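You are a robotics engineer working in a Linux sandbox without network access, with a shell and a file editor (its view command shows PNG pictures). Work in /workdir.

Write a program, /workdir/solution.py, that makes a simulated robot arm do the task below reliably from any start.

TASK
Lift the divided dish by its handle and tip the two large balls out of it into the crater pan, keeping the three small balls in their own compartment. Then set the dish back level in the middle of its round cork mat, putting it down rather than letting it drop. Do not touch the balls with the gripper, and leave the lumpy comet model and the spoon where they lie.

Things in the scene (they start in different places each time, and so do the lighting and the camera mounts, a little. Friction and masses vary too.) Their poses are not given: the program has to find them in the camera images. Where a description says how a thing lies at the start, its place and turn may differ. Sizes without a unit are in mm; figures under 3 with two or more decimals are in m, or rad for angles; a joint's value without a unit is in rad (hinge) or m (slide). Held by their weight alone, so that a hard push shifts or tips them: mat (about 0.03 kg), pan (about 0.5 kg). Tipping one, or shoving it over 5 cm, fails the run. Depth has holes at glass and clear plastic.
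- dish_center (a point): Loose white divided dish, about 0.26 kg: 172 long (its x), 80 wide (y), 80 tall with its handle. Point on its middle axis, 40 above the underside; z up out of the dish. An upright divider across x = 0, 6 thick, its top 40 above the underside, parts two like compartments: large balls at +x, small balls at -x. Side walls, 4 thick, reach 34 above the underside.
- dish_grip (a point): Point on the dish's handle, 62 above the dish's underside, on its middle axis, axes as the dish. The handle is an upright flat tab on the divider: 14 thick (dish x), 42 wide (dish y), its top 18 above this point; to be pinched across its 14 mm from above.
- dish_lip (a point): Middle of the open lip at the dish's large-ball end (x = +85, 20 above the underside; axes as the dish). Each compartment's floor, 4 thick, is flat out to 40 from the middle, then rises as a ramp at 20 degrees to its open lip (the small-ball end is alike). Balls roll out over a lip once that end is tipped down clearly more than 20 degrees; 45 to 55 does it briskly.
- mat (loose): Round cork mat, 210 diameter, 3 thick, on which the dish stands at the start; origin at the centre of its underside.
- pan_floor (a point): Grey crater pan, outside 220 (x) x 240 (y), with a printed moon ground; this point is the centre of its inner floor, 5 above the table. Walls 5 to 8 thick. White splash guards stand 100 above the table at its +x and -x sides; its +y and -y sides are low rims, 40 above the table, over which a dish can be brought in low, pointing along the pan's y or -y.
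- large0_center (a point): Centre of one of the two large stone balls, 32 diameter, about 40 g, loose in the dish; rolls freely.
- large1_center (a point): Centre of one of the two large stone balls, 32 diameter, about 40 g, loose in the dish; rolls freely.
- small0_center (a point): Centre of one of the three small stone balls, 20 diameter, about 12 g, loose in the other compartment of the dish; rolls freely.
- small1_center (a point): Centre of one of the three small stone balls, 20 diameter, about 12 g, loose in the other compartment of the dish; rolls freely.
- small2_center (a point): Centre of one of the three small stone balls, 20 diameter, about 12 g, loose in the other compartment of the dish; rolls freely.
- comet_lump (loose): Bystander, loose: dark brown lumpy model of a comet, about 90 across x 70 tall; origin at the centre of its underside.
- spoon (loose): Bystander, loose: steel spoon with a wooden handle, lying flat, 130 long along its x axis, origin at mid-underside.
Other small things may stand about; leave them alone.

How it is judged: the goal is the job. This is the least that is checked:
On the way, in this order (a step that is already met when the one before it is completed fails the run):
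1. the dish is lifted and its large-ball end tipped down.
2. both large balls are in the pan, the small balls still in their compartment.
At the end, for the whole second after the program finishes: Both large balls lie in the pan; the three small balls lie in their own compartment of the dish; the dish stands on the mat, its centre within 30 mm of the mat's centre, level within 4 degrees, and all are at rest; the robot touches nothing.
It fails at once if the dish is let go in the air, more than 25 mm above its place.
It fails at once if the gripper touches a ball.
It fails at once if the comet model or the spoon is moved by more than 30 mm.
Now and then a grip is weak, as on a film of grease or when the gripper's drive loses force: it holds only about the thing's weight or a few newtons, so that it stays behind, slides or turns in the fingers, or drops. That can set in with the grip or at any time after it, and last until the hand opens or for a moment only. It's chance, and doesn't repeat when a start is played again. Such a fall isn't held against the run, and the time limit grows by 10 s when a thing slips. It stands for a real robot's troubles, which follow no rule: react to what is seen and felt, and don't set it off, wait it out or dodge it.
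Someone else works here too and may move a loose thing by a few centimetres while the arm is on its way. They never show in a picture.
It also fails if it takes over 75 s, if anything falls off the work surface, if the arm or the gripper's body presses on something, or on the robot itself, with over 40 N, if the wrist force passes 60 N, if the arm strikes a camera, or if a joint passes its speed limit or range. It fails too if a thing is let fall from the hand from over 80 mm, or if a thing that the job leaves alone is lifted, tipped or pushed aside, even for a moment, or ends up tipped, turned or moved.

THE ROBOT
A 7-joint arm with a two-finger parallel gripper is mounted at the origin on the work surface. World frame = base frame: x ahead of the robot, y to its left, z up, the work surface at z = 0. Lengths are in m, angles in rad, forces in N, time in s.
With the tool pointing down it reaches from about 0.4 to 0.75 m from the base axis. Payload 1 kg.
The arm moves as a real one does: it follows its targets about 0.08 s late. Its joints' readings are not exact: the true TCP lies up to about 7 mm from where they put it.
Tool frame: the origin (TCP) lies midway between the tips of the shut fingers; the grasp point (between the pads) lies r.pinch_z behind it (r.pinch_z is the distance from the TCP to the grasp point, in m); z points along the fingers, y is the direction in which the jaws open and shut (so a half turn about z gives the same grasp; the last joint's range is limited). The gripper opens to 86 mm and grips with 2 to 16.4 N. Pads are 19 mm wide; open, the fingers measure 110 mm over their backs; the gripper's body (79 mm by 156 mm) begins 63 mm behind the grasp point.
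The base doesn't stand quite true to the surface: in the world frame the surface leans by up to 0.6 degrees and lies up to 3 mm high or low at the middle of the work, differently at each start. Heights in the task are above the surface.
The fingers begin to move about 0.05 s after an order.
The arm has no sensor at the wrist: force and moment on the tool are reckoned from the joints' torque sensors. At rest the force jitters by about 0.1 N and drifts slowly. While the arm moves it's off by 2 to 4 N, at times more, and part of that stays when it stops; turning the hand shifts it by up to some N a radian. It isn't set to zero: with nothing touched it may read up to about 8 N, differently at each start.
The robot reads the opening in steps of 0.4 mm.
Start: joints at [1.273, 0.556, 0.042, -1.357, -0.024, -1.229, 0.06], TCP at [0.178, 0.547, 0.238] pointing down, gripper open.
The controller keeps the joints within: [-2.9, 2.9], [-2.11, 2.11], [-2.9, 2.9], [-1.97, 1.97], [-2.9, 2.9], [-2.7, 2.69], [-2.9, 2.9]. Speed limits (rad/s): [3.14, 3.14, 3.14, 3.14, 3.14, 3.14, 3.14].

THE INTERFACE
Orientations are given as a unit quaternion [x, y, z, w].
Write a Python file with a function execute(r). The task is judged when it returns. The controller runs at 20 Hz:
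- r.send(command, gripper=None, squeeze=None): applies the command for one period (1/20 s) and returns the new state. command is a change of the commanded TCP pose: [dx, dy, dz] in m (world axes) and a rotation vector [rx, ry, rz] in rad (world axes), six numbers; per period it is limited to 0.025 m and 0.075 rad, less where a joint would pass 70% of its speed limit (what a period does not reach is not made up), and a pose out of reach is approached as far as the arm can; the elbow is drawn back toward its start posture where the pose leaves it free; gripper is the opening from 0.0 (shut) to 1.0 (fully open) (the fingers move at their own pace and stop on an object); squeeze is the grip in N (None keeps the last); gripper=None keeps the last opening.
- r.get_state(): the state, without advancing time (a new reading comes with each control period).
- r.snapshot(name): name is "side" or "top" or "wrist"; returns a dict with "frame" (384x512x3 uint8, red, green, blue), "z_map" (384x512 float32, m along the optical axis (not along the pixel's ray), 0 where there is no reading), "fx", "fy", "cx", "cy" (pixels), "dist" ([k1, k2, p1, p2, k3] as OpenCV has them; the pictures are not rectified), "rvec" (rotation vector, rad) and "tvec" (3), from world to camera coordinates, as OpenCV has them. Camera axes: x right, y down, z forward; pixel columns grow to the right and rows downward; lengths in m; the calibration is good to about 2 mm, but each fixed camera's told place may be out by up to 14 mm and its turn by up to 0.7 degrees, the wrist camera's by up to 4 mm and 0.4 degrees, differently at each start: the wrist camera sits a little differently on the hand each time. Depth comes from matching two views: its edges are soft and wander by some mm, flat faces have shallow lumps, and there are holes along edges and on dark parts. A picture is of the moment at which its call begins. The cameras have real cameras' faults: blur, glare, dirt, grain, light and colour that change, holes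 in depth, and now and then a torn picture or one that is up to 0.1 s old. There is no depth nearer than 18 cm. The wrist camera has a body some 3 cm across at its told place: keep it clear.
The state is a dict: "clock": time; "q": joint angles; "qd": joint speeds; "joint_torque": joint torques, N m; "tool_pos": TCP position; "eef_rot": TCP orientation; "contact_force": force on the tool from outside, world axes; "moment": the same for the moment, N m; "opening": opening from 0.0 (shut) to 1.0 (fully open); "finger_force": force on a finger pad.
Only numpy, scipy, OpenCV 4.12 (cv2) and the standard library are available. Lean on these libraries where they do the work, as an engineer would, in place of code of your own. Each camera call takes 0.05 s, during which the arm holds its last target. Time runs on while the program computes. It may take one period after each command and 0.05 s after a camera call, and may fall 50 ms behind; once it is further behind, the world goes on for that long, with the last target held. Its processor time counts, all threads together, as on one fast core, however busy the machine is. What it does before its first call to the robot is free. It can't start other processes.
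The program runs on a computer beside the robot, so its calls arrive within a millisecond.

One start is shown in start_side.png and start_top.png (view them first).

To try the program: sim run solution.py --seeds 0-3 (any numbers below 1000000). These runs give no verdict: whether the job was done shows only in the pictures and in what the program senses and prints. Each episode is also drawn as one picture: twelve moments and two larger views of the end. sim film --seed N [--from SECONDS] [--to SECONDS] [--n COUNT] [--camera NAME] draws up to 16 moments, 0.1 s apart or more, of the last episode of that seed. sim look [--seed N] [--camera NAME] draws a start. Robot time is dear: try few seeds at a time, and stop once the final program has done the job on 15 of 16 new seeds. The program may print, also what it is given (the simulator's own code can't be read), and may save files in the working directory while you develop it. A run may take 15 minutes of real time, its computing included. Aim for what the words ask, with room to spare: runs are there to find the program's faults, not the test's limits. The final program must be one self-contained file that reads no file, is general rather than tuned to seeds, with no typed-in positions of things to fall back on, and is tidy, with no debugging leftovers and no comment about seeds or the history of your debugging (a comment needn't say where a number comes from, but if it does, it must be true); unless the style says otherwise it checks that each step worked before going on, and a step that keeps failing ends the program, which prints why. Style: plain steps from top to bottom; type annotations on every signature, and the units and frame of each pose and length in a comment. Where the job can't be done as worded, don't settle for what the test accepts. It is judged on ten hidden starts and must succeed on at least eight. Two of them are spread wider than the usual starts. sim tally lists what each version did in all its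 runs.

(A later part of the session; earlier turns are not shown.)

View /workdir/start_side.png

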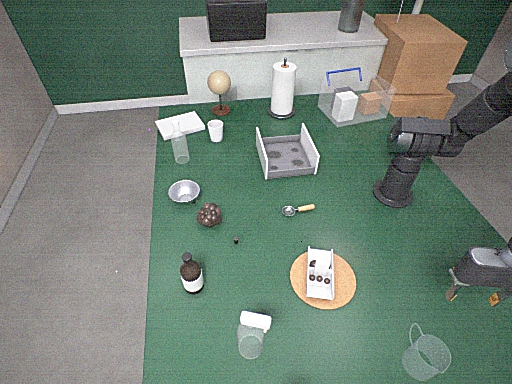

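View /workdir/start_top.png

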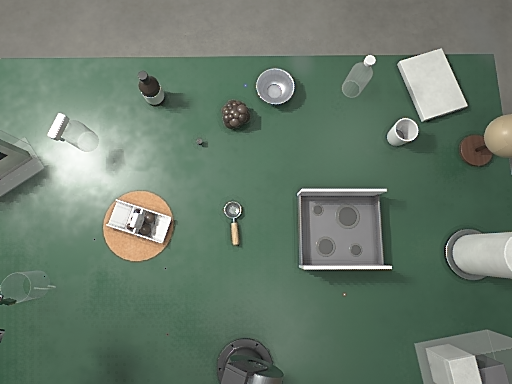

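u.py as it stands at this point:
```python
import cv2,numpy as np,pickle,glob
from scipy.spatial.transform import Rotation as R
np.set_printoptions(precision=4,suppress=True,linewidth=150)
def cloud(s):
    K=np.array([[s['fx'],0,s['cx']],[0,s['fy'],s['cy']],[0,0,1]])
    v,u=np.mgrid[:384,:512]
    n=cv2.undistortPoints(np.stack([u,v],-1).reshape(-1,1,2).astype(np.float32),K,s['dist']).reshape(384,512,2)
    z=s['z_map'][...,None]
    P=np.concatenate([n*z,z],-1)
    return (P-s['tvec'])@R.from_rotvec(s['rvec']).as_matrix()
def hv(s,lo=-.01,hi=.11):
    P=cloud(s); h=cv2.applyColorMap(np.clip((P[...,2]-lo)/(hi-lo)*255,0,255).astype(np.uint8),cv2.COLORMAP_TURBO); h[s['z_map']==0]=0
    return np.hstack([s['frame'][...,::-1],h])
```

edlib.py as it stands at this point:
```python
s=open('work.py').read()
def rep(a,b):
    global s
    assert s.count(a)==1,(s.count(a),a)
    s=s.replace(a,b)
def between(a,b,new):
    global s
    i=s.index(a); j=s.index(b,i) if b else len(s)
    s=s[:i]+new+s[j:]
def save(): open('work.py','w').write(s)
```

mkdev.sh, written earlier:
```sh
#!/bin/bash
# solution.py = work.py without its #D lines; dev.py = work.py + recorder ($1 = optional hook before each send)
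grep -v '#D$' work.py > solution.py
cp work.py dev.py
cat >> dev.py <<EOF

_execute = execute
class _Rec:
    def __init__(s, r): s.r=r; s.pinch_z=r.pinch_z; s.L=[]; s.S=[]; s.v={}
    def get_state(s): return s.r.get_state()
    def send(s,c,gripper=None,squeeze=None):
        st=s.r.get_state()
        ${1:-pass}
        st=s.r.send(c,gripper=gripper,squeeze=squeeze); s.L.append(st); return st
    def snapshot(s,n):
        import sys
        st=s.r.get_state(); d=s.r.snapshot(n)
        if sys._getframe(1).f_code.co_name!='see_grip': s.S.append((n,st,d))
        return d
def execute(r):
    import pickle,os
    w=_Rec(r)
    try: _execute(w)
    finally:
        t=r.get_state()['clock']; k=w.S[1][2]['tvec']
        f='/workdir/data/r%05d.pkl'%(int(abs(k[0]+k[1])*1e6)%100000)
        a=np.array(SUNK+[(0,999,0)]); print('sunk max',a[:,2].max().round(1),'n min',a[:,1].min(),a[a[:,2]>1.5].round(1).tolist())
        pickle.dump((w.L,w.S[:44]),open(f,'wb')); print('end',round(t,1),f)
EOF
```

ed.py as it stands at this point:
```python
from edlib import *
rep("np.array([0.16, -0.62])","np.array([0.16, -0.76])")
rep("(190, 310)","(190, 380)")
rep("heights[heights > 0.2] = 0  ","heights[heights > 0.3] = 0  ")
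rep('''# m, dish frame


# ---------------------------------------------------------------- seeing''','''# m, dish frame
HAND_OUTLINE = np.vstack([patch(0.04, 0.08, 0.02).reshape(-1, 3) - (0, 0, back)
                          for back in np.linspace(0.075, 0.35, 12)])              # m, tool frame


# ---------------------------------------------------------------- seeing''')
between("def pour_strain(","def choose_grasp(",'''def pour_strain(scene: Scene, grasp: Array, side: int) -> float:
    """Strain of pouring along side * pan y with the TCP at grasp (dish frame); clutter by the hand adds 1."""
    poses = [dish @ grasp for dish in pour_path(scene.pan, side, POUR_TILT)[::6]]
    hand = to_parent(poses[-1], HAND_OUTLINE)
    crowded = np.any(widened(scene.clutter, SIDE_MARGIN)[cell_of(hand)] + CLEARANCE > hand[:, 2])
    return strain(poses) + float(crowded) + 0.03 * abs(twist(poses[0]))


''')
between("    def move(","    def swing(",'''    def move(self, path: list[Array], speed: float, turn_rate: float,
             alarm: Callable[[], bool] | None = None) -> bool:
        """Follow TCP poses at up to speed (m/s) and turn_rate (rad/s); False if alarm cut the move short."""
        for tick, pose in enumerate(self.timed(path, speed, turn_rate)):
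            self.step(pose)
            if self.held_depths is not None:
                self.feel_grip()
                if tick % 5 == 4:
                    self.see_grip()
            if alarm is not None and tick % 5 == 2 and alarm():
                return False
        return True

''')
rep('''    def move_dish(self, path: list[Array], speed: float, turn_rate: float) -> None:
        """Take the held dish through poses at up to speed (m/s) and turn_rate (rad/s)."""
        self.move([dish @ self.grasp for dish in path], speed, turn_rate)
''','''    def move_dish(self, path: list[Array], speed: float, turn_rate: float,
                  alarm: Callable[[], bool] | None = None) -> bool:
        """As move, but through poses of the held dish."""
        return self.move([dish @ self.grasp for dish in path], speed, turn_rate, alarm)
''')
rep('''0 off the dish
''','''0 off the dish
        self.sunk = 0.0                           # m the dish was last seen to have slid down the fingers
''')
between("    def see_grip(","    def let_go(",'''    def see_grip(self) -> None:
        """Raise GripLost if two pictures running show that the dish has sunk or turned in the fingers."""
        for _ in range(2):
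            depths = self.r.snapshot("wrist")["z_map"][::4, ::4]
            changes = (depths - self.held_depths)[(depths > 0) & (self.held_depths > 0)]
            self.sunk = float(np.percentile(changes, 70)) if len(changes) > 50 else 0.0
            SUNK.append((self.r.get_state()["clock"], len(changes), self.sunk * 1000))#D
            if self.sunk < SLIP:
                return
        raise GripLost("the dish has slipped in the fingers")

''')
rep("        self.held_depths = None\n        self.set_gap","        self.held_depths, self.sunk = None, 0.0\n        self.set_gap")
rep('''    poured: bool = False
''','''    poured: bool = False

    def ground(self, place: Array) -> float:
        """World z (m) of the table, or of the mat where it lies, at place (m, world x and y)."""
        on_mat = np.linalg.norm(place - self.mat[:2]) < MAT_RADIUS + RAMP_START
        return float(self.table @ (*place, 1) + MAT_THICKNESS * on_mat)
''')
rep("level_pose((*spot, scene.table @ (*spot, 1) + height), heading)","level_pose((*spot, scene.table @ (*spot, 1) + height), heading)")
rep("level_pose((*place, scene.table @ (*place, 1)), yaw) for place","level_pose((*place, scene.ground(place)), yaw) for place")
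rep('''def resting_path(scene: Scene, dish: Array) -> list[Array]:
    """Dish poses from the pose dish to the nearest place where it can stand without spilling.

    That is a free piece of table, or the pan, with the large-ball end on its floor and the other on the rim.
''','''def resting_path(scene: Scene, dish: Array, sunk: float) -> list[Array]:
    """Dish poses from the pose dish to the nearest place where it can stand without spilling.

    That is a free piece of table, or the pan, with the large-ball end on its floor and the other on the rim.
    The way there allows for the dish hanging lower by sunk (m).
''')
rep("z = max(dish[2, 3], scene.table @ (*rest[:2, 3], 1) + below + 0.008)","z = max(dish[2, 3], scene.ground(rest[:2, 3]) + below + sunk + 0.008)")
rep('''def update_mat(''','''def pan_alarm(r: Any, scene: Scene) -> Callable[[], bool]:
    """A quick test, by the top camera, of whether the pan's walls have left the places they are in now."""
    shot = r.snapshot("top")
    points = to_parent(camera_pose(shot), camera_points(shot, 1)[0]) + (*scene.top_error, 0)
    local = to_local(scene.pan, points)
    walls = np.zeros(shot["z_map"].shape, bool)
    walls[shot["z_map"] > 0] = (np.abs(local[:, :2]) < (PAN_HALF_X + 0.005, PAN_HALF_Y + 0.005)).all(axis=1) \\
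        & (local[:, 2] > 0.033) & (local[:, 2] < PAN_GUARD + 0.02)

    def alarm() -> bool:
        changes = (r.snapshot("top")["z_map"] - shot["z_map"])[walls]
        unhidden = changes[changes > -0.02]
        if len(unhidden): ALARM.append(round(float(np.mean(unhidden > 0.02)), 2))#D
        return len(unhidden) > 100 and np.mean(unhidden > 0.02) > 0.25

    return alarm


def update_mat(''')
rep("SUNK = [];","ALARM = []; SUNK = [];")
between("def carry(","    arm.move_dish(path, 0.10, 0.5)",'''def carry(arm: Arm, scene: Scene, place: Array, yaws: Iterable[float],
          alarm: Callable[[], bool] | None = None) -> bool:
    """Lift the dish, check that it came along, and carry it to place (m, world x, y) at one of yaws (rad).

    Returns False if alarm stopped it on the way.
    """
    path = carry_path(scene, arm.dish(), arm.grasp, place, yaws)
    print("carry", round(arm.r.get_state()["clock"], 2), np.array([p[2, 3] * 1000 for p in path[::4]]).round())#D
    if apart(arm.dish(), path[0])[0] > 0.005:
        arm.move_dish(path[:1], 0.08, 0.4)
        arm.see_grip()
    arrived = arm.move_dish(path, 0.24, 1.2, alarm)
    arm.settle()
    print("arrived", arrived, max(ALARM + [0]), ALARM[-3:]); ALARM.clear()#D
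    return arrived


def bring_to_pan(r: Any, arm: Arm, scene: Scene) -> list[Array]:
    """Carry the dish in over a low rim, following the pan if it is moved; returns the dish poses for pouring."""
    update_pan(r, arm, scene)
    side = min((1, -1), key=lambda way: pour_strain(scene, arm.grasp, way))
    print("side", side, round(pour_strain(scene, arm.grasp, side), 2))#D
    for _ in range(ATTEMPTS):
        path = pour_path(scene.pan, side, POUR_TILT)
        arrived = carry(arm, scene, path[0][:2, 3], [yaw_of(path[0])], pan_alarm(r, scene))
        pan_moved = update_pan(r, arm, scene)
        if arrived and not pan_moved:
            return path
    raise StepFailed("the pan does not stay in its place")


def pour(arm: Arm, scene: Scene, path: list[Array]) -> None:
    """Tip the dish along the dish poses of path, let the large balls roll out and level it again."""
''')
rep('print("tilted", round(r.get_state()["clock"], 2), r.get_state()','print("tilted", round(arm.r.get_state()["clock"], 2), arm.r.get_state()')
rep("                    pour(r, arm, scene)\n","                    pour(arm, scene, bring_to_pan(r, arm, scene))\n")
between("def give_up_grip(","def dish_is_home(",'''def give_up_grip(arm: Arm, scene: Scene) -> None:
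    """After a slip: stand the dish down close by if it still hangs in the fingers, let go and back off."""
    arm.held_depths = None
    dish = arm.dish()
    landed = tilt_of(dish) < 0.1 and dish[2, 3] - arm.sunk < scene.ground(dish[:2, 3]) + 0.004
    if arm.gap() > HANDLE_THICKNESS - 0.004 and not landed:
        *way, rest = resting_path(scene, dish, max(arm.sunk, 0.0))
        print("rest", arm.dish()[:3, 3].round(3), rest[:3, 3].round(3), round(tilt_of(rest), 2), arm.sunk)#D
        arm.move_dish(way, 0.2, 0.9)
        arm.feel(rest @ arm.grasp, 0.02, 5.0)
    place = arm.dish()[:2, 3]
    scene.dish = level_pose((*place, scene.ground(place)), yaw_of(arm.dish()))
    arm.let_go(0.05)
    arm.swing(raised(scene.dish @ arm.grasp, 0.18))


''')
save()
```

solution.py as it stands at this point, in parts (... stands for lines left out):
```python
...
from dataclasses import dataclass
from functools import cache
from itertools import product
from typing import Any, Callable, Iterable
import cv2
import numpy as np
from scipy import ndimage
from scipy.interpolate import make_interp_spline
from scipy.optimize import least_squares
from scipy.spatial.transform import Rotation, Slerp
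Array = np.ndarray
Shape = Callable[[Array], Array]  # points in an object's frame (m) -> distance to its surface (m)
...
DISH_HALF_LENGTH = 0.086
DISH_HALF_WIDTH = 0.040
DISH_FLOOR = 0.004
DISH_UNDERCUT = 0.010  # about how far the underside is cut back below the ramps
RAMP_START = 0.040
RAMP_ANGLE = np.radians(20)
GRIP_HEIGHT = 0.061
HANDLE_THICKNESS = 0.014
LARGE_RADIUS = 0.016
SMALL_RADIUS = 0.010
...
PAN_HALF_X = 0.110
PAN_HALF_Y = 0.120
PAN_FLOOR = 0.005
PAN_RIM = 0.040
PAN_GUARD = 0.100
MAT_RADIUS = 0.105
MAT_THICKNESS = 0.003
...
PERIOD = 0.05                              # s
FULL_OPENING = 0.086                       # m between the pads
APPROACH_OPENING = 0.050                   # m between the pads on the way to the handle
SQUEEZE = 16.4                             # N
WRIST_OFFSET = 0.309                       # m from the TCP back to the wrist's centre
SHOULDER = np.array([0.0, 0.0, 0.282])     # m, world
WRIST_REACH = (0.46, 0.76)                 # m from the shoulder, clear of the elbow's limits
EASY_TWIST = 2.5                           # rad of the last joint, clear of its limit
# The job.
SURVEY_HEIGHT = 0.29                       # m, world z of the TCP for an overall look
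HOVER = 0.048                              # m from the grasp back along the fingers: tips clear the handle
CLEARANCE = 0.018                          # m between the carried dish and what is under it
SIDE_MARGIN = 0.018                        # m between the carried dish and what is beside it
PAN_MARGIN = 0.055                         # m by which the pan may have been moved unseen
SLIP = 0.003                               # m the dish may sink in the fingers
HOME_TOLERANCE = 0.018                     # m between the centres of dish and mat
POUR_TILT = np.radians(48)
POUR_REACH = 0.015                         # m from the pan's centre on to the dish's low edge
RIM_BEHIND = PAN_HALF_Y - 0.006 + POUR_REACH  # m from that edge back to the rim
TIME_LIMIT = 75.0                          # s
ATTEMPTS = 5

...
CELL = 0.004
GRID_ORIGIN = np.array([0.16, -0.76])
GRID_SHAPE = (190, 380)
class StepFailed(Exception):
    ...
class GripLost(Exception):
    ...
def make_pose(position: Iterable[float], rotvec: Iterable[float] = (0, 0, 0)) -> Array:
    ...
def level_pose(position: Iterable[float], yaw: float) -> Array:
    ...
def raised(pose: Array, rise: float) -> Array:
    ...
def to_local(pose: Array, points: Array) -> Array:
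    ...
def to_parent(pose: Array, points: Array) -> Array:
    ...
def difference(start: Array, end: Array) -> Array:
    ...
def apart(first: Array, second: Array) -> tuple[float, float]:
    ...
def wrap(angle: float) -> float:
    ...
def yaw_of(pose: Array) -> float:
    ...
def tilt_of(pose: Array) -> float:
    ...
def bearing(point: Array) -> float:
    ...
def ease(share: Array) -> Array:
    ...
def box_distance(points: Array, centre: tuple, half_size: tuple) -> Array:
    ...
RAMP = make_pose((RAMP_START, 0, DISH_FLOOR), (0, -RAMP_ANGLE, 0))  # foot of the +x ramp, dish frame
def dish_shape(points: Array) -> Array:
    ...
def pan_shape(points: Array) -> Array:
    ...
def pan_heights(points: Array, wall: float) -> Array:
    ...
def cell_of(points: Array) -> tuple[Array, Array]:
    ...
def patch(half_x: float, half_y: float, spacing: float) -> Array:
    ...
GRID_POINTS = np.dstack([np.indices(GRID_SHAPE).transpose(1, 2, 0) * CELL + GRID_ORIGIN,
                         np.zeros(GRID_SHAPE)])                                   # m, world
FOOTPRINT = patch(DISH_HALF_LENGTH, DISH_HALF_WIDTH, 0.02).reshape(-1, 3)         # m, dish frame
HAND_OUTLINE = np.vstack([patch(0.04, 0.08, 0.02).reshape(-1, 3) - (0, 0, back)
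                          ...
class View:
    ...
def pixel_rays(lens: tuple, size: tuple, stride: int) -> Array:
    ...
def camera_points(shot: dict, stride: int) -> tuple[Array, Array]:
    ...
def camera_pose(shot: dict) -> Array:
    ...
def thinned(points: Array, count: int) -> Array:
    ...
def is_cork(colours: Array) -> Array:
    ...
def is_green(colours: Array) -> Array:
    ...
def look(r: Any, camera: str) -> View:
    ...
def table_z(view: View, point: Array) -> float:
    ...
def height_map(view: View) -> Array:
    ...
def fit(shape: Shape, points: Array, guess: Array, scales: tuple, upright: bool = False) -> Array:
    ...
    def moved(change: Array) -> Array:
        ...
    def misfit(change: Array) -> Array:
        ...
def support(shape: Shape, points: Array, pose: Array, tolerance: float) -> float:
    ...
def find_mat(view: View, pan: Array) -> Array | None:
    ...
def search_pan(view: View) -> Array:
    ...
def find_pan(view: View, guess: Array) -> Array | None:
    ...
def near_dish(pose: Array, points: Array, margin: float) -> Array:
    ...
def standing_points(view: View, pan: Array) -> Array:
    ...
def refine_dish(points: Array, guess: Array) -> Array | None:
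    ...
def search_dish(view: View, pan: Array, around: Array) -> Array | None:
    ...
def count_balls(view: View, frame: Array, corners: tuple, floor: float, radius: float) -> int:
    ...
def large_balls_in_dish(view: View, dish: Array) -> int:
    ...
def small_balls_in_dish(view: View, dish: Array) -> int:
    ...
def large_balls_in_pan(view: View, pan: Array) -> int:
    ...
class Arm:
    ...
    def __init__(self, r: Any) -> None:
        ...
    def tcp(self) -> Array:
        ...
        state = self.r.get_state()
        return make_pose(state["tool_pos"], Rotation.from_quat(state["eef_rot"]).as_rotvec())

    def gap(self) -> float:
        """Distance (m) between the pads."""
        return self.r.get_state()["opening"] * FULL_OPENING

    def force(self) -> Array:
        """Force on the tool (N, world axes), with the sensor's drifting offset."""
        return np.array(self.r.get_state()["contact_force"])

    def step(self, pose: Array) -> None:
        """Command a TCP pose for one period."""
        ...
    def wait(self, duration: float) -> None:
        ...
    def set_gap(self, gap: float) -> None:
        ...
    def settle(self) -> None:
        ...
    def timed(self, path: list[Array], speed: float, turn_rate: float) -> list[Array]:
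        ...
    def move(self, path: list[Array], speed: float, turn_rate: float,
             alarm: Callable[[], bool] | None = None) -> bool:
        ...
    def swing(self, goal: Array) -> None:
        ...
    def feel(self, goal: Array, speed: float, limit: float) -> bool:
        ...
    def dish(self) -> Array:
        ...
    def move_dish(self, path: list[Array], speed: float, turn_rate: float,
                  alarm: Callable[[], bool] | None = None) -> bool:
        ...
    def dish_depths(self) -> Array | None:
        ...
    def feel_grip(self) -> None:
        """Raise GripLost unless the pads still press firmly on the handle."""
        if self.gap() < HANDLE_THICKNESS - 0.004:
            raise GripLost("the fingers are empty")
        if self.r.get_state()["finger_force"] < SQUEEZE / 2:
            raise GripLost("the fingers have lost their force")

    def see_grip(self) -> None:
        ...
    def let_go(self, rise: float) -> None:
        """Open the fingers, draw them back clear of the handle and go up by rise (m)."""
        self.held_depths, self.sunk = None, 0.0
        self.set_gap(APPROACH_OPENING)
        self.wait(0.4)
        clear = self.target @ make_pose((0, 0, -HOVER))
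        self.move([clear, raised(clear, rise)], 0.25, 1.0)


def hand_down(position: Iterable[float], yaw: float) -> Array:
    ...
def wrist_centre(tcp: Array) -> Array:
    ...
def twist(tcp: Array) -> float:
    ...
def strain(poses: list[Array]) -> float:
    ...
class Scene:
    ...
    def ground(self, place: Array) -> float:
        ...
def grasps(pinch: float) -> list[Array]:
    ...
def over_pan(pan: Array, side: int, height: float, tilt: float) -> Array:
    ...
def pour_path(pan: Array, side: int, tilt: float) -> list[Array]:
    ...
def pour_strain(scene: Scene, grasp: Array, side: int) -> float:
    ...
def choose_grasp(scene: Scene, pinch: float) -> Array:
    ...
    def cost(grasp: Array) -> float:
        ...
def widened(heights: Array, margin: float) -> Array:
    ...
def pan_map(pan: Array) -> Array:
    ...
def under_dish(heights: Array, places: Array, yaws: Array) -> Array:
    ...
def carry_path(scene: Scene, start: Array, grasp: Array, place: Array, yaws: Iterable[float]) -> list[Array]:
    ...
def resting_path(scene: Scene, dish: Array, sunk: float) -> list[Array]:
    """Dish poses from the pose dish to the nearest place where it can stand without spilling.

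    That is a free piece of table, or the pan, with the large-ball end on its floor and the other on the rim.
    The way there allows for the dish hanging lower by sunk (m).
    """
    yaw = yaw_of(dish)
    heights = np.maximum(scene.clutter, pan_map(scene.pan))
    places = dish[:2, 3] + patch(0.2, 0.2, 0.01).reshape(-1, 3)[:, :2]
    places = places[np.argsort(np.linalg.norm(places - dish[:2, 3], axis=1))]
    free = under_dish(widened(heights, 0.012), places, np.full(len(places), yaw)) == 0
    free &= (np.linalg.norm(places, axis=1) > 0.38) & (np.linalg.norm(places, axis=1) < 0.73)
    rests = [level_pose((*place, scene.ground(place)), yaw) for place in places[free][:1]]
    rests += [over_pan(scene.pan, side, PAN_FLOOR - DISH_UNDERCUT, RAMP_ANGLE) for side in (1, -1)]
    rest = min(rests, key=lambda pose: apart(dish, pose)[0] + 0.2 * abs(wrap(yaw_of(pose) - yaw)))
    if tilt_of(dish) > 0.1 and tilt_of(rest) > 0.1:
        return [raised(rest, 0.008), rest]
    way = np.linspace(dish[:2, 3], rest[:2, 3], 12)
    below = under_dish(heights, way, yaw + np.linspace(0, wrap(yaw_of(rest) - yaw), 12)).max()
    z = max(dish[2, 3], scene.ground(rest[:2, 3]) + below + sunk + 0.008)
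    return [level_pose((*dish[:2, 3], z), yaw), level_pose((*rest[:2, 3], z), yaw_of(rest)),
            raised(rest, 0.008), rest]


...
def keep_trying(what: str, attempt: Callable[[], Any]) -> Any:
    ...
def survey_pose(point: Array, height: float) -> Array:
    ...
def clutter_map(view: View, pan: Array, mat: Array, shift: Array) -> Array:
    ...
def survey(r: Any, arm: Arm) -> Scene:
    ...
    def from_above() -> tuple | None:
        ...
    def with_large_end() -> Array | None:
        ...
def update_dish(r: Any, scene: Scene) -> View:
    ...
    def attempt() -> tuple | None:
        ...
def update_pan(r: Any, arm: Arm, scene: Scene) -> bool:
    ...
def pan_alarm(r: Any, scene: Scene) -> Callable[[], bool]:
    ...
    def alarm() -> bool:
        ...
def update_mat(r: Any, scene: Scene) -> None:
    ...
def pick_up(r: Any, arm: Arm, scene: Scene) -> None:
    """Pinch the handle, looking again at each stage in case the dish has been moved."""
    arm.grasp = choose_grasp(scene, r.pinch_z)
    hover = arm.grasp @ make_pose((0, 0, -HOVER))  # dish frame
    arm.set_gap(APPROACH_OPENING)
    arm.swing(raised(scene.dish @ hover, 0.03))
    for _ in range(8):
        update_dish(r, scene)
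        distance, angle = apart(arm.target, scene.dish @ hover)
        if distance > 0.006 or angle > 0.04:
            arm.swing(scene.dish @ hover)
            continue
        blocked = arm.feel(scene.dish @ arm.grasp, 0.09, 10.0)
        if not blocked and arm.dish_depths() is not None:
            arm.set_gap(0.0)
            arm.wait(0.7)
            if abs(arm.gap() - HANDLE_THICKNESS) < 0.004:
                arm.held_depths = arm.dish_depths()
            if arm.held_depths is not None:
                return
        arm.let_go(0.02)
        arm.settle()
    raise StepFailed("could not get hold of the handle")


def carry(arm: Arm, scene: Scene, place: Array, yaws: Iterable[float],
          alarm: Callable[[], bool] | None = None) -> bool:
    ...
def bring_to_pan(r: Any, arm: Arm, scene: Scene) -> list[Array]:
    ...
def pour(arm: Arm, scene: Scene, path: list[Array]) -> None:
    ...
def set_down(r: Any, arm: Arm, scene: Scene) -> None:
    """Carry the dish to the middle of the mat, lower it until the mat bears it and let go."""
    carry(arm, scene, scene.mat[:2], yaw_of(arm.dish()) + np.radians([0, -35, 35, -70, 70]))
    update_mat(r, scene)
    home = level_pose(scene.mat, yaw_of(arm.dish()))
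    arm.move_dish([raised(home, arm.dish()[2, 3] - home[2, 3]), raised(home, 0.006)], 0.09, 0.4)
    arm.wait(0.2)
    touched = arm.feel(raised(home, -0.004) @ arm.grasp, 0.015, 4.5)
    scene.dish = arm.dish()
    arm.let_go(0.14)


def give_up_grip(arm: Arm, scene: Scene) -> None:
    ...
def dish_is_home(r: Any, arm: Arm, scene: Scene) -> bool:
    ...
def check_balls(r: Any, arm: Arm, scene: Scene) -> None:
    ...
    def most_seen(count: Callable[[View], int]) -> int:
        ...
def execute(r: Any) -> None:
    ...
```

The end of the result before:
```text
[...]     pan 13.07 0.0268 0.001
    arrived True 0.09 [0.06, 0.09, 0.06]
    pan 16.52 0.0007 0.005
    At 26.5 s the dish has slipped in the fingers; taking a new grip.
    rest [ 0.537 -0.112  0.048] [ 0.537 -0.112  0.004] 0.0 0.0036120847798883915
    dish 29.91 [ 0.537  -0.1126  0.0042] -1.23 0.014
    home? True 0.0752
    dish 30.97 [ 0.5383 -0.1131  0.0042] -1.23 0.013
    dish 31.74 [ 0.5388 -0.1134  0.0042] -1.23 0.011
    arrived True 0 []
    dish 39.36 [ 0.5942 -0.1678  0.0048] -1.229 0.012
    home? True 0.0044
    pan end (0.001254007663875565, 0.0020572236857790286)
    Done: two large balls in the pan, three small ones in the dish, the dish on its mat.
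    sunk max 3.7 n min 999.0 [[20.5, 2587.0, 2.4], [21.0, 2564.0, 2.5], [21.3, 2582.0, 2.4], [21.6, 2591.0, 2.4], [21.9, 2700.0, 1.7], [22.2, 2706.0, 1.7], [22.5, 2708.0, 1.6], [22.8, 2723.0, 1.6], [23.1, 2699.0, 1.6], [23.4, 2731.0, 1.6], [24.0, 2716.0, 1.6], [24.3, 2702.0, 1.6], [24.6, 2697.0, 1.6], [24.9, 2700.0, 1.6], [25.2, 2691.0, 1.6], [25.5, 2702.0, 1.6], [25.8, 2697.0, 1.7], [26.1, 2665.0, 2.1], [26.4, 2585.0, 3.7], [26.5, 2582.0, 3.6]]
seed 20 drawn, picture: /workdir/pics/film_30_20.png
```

```bash
cd /workdir; cat > off4.py <<'E'
from u import *
import work as S,os
class Fake:
    def __init__(s,d): s.d=d
    def snapshot(s,n): return s.d
f=sorted(glob.glob('data/r*'),key=os.path.getmtime)[-2];print(f)
L,X=pickle.load(open(f,'rb'))
w=[d for n,s,d in X if n=='wrist']
print(len(X),L[-1]['tool_pos'])
v=S.look(Fake(w[-1]),'wrist');print(v.table)
cv2.imwrite('m.png',np.vstack([hv(w[2]),hv(w[-1])]))
o=S.refine_dish
def rf(p,g):
    print('guess',g[:3,3],S.yaw_of(g),S.tilt_of(g),S.support(S.dish_shape,p,g,.003));return o(p,g)
S.refine_dish=rf
print(S.search_dish(v,S.level_pose((.55,.25,0),0),np.array([.561,-.17,0])))
E
python3 off4.py
```

View /workdir/m.png

```text
data/r20651.pkl
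18 [ 0.5635 -0.1703  0.236 ]
[-0.0037  0.0069  0.0062]
None
```

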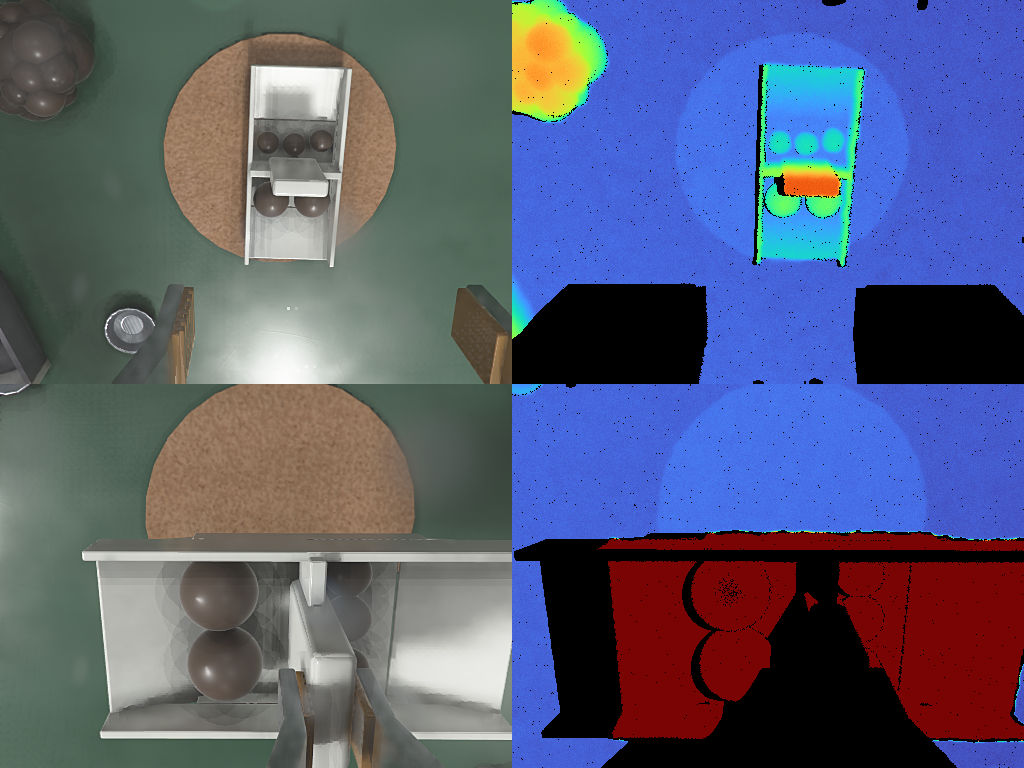

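```bash
cd /workdir; cat > ed.py <<'E'
from edlib import *
rep('''        self.set_gap(APPROACH_OPENING)
        self.wait(0.4)
''','''        for _ in range(ATTEMPTS):
            self.set_gap(APPROACH_OPENING)
            self.wait(0.4)
            if self.gap() > 2 * HANDLE_THICKNESS:
                break
        else:
            raise StepFailed("the fingers do not open")
''')
save()
E
python3 ed.py; rm data/r*
F='^seed.*: |peaks|Done|Stopped|At |sunk|unseen|None|Error|pan end|side|arrived|rest|home|File|^ +pan [0-9]'
sed -i 's/{1:0.18,4:0.0}/{1:0.24,7:0.0}/' hook2.txt
for p in "18 3.0" "20 9.3" "19 6.6" "22 12.3"; do set -- $p; ./mkdev.sh "$(sed s/DELAY/$2/ hook2.txt | sed 's/7:0.0}.get(s.v\[.n.\],gripper)/7:s.v.get("g",0.0)}.get(s.v["n"],gripper); s.v["g"]=gripper if gripper is not None and s.v["n"]>1 else s.v.get("g",0.0)/')"; sed -i 's/\["finger_force"\] < SQUEEZE \/ 2/["finger_force"] < -1/' dev.py;  sim run dev.py --seeds $1 | grep -E "$F| dish "; done
```

```text
seed 18: ran (44.69 s, 1.44 s of it while the program computed)
  peaks (forces smoothed over 0.04 s; joint_speed as a share of its limit): {'wrist_N': 7.12, 'joint_speed': 0.37}; upsets: ['pan was moved 35 mm at 23.3 s']
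    dish 8.05 [ 0.5603 -0.1692  0.0059] 2.841 0.01
    dish 8.82 [ 0.5607 -0.1694  0.0058] 2.842 0.007
    pan 10.78 0.0008 0.018
    side 1 0.01
    At 13.7 s the dish has slipped in the fingers; taking a new grip.
    dish 15.94 [ 0.5613 -0.1681  0.0058] 2.117 0.009
    home? False 0.0105
    dish 17.06 [ 0.5625 -0.169   0.0058] 2.112 0.006
    dish 17.83 [ 0.5626 -0.1691  0.0059] 2.114 0.007
    pan 19.78 0.0011 0.012
    side 1 0.01
    arrived False 1.0 [0.01, 0.01, 1.0]
    pan 23.83 0.0356 0.01
    pan 23.88 0.0349 0.009
    arrived False 0.26 [0.04, 0.26]
    pan 24.78 0.001 0.013
    arrived True 0.14 [0.1, 0.14]
    pan 25.93 0.0008 0.005
    arrived True 0 []
    dish 40.13 [ 0.5668 -0.1613  0.006 ] 1.609 0.004
    home? True 0.0018
    pan end (0.0021463158926591655, 0.004874457764436161)
    Done: two large balls in the pan, three small ones in the dish, the dish on its mat.
    sunk max 23.9 n min 999.0 [[13.6, 2722.0, 23.3], [13.7, 2729.0, 23.9]]
seed 18 drawn, picture: /workdir/pics/film_31_18.png
seed 20: ran (40.04 s, 1.39 s of it while the program computed)
  peaks (forces smoothed over 0.04 s; joint_speed as a share of its limit): {'wrist_N': 40.22, 'joint_speed': 0.44}; upsets: ['pan was moved 26 mm at 12.5 s']
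    dish 7.27 [ 0.5908 -0.1624  0.0046] -0.948 0.009
    dish 8.04 [ 0.5911 -0.1626  0.0046] -0.948 0.011
    pan 9.99 0.0025 0.002
    side -1 0.0
    arrived False 0.9 [0.02, 0.06, 0.9]
    pan 12.99 0.0266 0.004
    pan 13.04 0.0265 0.001
    arrived True 0.08 [0.08, 0.08, 0.08]
    pan 16.44 0.0013 0.006
    At 19.2 s the dish has slipped in the fingers; taking a new grip.
    rest [0.384 0.207 0.074] [0.379 0.222 0.024] 0.35 0.19386248290538788
    dish 23.35 [0.3961 0.1589 0.0039] -1.226 0.019
    home? True 0.3777
    dish 24.41 [0.4    0.1577 0.0043] -1.196 0.025
    dish 25.19 [0.3983 0.1584 0.0042] -1.228 0.021
    arrived True 0 []
    dish 35.98 [ 0.5946 -0.1675  0.0048] -1.229 0.011
    home? True 0.0044
    pan end (0.0015483266862146873, 0.0005860497090206034)
    Done: two large balls in the pan, three small ones in the dish, the dish on its mat.
    sunk max 193.9 n min 999.0 [[19.1, 2133.0, 190.9], [19.2, 2177.0, 193.9]]
seed 20 drawn, picture: /workdir/pics/film_32_20.png
seed 19: ran (48.74 s, 1.74 s of it while the program computed)
  peaks (forces smoothed over 0.04 s; joint_speed as a share of its limit): {'wrist_N': 25.44, 'joint_speed': 0.32}
    dish 7.63 [ 6.047e-01 -1.876e-01 -1.000e-04] -0.877 0.013
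    dish 8.4 [ 6.049e-01 -1.880e-01 -1.000e-04] -0.88 0.011
    pan 10.35 0.0007 0.017
    side -1 0.02
    At 12.2 s the dish has slipped in the fingers; taking a new grip.
    rest [ 0.605 -0.188  0.019] [ 0.605 -0.188 -0.   ] 0.0 0.005418002605438232
    dish 15.27 [ 6.054e-01 -1.857e-01 -3.000e-04] -1.119 0.012
    home? False 0.0202
    dish 16.35 [ 6.062e-01 -1.868e-01 -2.000e-04] -1.118 0.01
    dish 17.13 [ 6.063e-01 -1.872e-01 -1.000e-04] -1.117 0.01
    dish 19.15 [ 5.965e-01 -1.679e-01  1.000e-04] -1.106 0.009
    dish 20.03 [ 0.5959 -0.1678 -0.    ] -1.106 0.011
    pan 21.98 0.0004 0.021
    side -1 0.02
    arrived True 0.04 [0.02, 0.02, 0.02]
    pan 28.58 0.0004 0.018
    arrived True 0 []
    dish 44.32 [ 5.916e-01 -1.939e-01 -5.000e-04] -1.552 0.014
    home? True 0.0042
    pan end (0.004573107617276294, 0.008867107457428988)
    Done: two large balls in the pan, three small ones in the dish, the dish on its mat.
    sunk max 5.4 n min 999.0 [[12.2, 2733.0, 5.4], [12.2, 2731.0, 5.4]]
seed 19 drawn, picture: /workdir/pics/film_33_19.png
seed 22: stopped at 23.18 s: the force at the wrist passed 60 N (23.18 s, 0.64 s of it while the program computed)
  peaks (forces smoothed over 0.04 s; joint_speed as a share of its limit): {'wrist_N': 60.55, 'joint_speed': 0.34}
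    dish 7.52 [ 0.5207 -0.1435 -0.0025] 0.195 0.018
    dish 8.29 [ 0.521  -0.1436 -0.0023] 0.195 0.019
    pan 10.24 0.0005 0.004
    side 1 0.0
    arrived True 0.06 [0.0, 0.01, 0.0]
    pan 17.09 0.0032 0.015
    At 22.3 s the dish has slipped in the fingers; taking a new grip.
    rest [0.453 0.159 0.093] [0.457 0.145 0.017] 0.35 0.018510565161705017
seed 22 drawn, picture: /workdir/pics/film_34_22.png
```

```bash
cd /workdir; python3 - <<'E'
from u import *
for f in glob.glob('data/r*'):
    try: L,X=pickle.load(open(f,'rb'))
    except Exception: continue
    F=np.array([s['contact_force'][2] for s in L]);h=np.array([s['finger_force']>10 for s in L]);t=np.array([s['clock'] for s in L])
    j=(F[5:]-np.min([F[i:len(F)-5+i] for i in range(5)],0))*h[5:];o=np.argsort(-j)[:40:4];print(f,j[o].round(1),t[5:][o].round(1))
E
cat > ed.py <<'E'
from edlib import *
between("    def move(","    def swing(",'''    def move(self, path: list[Array], speed: float, turn_rate: float,
             alarm: Callable[[], bool] | None = None) -> bool:
        """Follow TCP poses at up to speed (m/s) and turn_rate (rad/s); False if alarm cut the move short."""
        pushes = [self.push()]
        for tick, pose in enumerate(self.timed(path, speed, turn_rate)):
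            self.step(pose)
            pushes.append(self.push())
            if self.held_depths is not None:
                if pushes[-1] - min(pushes[-6:]) > BUMP:
                    self.step(raised(self.tcp(), 0.003))
                    self.see_grip()
                    raise GripLost("the dish has bumped on something")
                self.feel_grip()
                if tick % 5 == 4:
                    self.see_grip()
            if alarm is not None and tick % 5 == 2 and alarm():
                return False
        return True

''')
between("    def force(","    def step(",'''    def push(self) -> float:
        """Upward force on the tool (N, world z), with the reading's drifting offset."""
        return float(self.r.get_state()["contact_force"][2])

    def is_empty(self) -> bool:
        """Whether the pads have shut on nothing."""
        return self.gap() < HANDLE_THICKNESS - 0.004

''')
between("    def feel(","    def dish(",'''    def feel(self, path: list[Array], speed: float, limit: float) -> bool:
        """Follow TCP poses at up to speed (m/s); True if a push of limit (N) or empty fingers stopped it."""
        free = self.push()
        for pose in self.timed(path, speed, 0.7) + path[-1:] * 3:
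            self.step(pose)
            if self.push() - free > limit or self.is_empty():
                self.step(self.tcp())
                return True
        return False

''')
rep('''        if self.gap() < HANDLE_THICKNESS - 0.004:
            raise''','''        if self.is_empty():
            raise''')
rep("arm.feel(scene.dish @ arm.grasp,","arm.feel([scene.dish @ arm.grasp],")
rep("arm.feel(raised(home, -0.004) @ arm.grasp,","arm.feel([raised(home, -0.004) @ arm.grasp],")
rep("HOME_TOLERANCE =","SLID_OUT = 0.028                           # m of sinking at which the handle has left the pads\nBUMP = 11.0                                # N of sudden upward push that carrying does not explain\nHOME_TOLERANCE =")
rep("np.mean(unhidden > 0.02) > 0.25","np.mean(unhidden > 0.02) > 0.4")
rep("def resting_path(scene: Scene, dish: Array, sunk: float)","def resting_path(scene: Scene, dish: Array)")
rep("    The way there allows for the dish hanging lower by sunk (m).\n","")
rep("below + sunk + 0.008","below + 0.010")
rep("return [raised(rest, 0.008), rest]","return [raised(rest, 0.018), rest]")
rep('''yaw_of(rest)),
            raised(rest, 0.008), rest]''','''yaw_of(rest)),
            raised(rest, 0.015), rest]''')
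between("def give_up_grip(","def dish_is_home(",'''def give_up_grip(arm: Arm, scene: Scene) -> None:
    """After a slip: stand the dish down close by if it still hangs in the fingers, let go and back off."""
    arm.held_depths = None
    grasp = arm.grasp @ make_pose((0, 0, -np.clip(arm.sunk, 0, SLID_OUT)))  # as the fingers hold it now
    dish = arm.target @ np.linalg.inv(grasp)
    landed = tilt_of(dish) < 0.1 and dish[2, 3] < scene.ground(dish[:2, 3]) + 0.004
    if not (arm.is_empty() or arm.sunk > SLID_OUT or landed):
        *way, rest = resting_path(scene, dish)
        print("rest", arm.dish()[:3, 3].round(3), rest[:3, 3].round(3), round(tilt_of(rest), 2), arm.sunk)#D
        if not arm.feel([pose @ grasp for pose in way], 0.15, 8.0):
            arm.feel([raised(rest, -0.003) @ grasp], 0.03, 4.5)
        print("rested", (arm.target @ np.linalg.inv(grasp))[:3, 3].round(3), arm.gap())#D
    place = arm.dish()[:2, 3]
    scene.dish = level_pose((*place, scene.ground(place)), yaw_of(arm.dish()))
    arm.let_go(0.05)
    arm.swing(raised(scene.dish @ arm.grasp, 0.18))


''')
save()
E
python3 ed.py; rm data/r*
F='^seed.*: |peaks|Done|Stopped|At |sunk|unseen|None|Error|pan end|rest|home|File'
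cat > hook2.txt <<'E'
s.v.setdefault('t0',None); s.v['t0']=st['clock'] if s.v['t0'] is None and st['finger_force']>10 else s.v['t0']; u=-1 if s.v['t0'] is None else st['clock']-s.v['t0']-DELAY; s.v['n']=s.v.get('n',0)+(u>0); s.v['g']=gripper if gripper is not None else s.v.get('g'); gripper={1:0.24,LEN:s.v['g']}.get(s.v['n'],gripper) if s.v['g']==0 else gripper
E
for p in "22 12.3 7" "20 9.3 6" "21 5.0 6" "16 8.6 5"; do set -- $p; ./mkdev.sh "$(sed "s/DELAY/$2/;s/LEN/$3/" hook2.txt)"; sed -i 's/\["finger_force"\] < SQUEEZE \/ 2/["finger_force"] < -1/' dev.py;  sim run dev.py --seeds $1 | grep -E "$F| dish "; done
```

```text
data/r47219.pkl [29.2  6.4  4.1  3.   2.6  2.4  2.3  2.2  2.1  2. ] [17.7 42.2 34.1 34.4 10.1 24.6 11.  10.  34.5 31.2]
data/r94534.pkl [41.3  4.9  3.2  3.   2.6  2.4  2.3  2.2  2.1  2.1] [19.8 33.9 12.4 31.2 32.6 18.  30.2 30.3 18.7 31. ]
data/r20651.pkl [7.6 5.2 4.6 4.2 3.6 3.3 3.2 3.  2.8 2.7] [38.  22.3 29.1 27.9 27.7 35.2 37.9 28.2 23.4 30.6]
seed 22: ran (42.31 s, 1.36 s of it while the program computed)
  peaks (forces smoothed over 0.04 s; joint_speed as a share of its limit): {'wrist_N': 5.76, 'joint_speed': 0.36}
    dish 7.56 [ 0.5212 -0.1435 -0.0025] 0.194 0.017
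    dish 8.34 [ 0.5219 -0.1435 -0.0023] 0.195 0.015
    At 22.4 s the dish has slipped in the fingers; taking a new grip.
    rest [0.453 0.16  0.093] [0.456 0.145 0.017] 0.35 0.018140435218811035
    rested [0.456 0.149 0.075] 0.003230278232405892
    dish 25.41 [0.4406 0.1642 0.0077] 1.858 0.199
    home? True 0.3221
    dish 26.48 [0.4418 0.1629 0.0086] 1.858 0.199
    dish 27.27 [0.4405 0.1623 0.0089] 1.824 0.2
    dish 37.75 [ 0.5227 -0.1489 -0.0032] 1.22 0.013
    home? True 0.0029
    pan end (0.0038749019225493013, 0.0021987529675612837)
    Done: two large balls in the pan, three small ones in the dish, the dish on its mat.
    sunk max 18.1 n min 999.0 [[22.3, 2588.0, 17.4], [22.4, 2576.0, 18.1], [29.9, 3274.0, 2.3], [30.2, 3278.0, 2.3], [30.5, 3269.0, 2.3], [30.8, 3259.0, 2.4], [30.9, 3262.0, 2.4], [31.2, 3275.0, 2.3], [31.5, 3260.0, 2.3], [31.8, 3270.0, 2.4], [32.1, 3267.0, 2.4], [32.4, 3247.0, 2.3], [32.7, 3249.0, 2.4], [33.0, 3233.0, 2.3], [33.3, 3246.0, 2.3], [33.6, 3260.0, 2.3], [34.4, 3261.0, 2.4], [34.7, 3249.0, 2.3]]
seed 22 drawn, picture: /workdir/pics/film_35_22.png
seed 20: ran (49.85 s, 1.75 s of it while the program computed)
  peaks (forces smoothed over 0.04 s; joint_speed as a share of its limit): {'wrist_N': 6.0, 'joint_speed': 0.31}; upsets: ['pan was moved 26 mm at 27.0 s']
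    dish 7.24 [ 0.5907 -0.1623  0.0047] -0.946 0.012
    dish 8.01 [ 0.5913 -0.1627  0.0046] -0.946 0.009
    At 10.7 s the dish has slipped in the fingers; taking a new grip.
    dish 12.92 [ 0.5893 -0.1624  0.0046] -0.943 0.01
    home? False 0.0032
    dish 13.99 [ 0.5909 -0.1632  0.0047] -0.944 0.012
    dish 14.77 [ 0.5914 -0.1635  0.0046] -0.945 0.01
    At 18.9 s the dish has slipped in the fingers; taking a new grip.
    dish 21.08 [ 0.5734 -0.1358  0.0041] -1.249 0.012
    home? False 0.0338
    dish 22.16 [ 0.5749 -0.1366  0.0044] -1.249 0.013
    dish 22.93 [ 0.5754 -0.1371  0.0045] -1.25 0.01
    dish 45.84 [ 0.5951 -0.168   0.0047] -1.232 0.014
    home? True 0.005
    pan end (0.002575597386324867, 0.0029513864085085823)
    Done: two large balls in the pan, three small ones in the dish, the dish on its mat.
    sunk max 72.7 n min 999.0 [[10.6, 2571.0, 14.2], [10.7, 2586.0, 18.6], [18.9, 2455.0, 10.9], [18.9, 2372.0, 72.7]]
seed 20 drawn, picture: /workdir/pics/film_36_20.png
seed 21: ran (43.68 s, 1.48 s of it while the program computed)
  peaks (forces smoothed over 0.04 s; joint_speed as a share of its limit): {'wrist_N': 6.42, 'joint_speed': 0.33}
    dish 8.66 [0.5788 0.122  0.0025] 2.64 0.017
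    dish 9.43 [0.5785 0.1223 0.0025] 2.64 0.02
    At 12.1 s the dish has slipped in the fingers; taking a new grip.
    dish 14.4 [0.5798 0.1219 0.0023] 2.647 0.019
    home? False 0.0108
    dish 15.49 [0.5801 0.1222 0.0025] 2.643 0.021
    dish 16.27 [0.5807 0.1218 0.0025] 2.642 0.022
    dish 39.99 [0.5755 0.1243 0.0023] 1.305 0.026
    home? True 0.0037
    pan end (0.0014185587721722026, 0.0023253658112731275)
    Done: two large balls in the pan, three small ones in the dish, the dish on its mat.
    sunk max 20.2 n min 999.0 [[11.8, 2910.0, 1.5], [12.1, 2754.0, 18.6], [12.1, 2719.0, 20.2]]
seed 21 drawn, picture: /workdir/pics/film_37_21.png
seed 16: ran (46.01 s, 1.51 s of it while the program computed)
  peaks (forces smoothed over 0.04 s; joint_speed as a share of its limit): {'wrist_N': 6.56, 'joint_speed': 0.51}; upsets: ['pan was moved 20 mm at 12.5 s']
    dish 6.93 [ 0.5312 -0.2023  0.0068] -1.7 0.015
    dish 7.72 [ 0.5316 -0.2029  0.0068] -1.702 0.017
    At 18.1 s the dish has slipped in the fingers; taking a new grip.
    dish 20.73 [0.4147 0.1921 0.0191] -1.337 0.243
    home? False 0.4011
    dish 21.82 [0.4152 0.1934 0.0194] -1.334 0.243
    dish 22.6 [0.4155 0.1936 0.0194] -1.337 0.244
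    dish 42.14 [ 0.5187 -0.1985  0.0068] -1.335 0.013
    home? True 0.002
    pan end (0.005826391989906465, 0.01538657654038881)
    Done: two large balls in the pan, three small ones in the dish, the dish on its mat.
    sunk max 59.5 n min 999.0 [[18.1, 2315.0, 56.0], [18.1, 2348.0, 59.5]]
seed 16 drawn, picture: /workdir/pics/film_38_16.png
```

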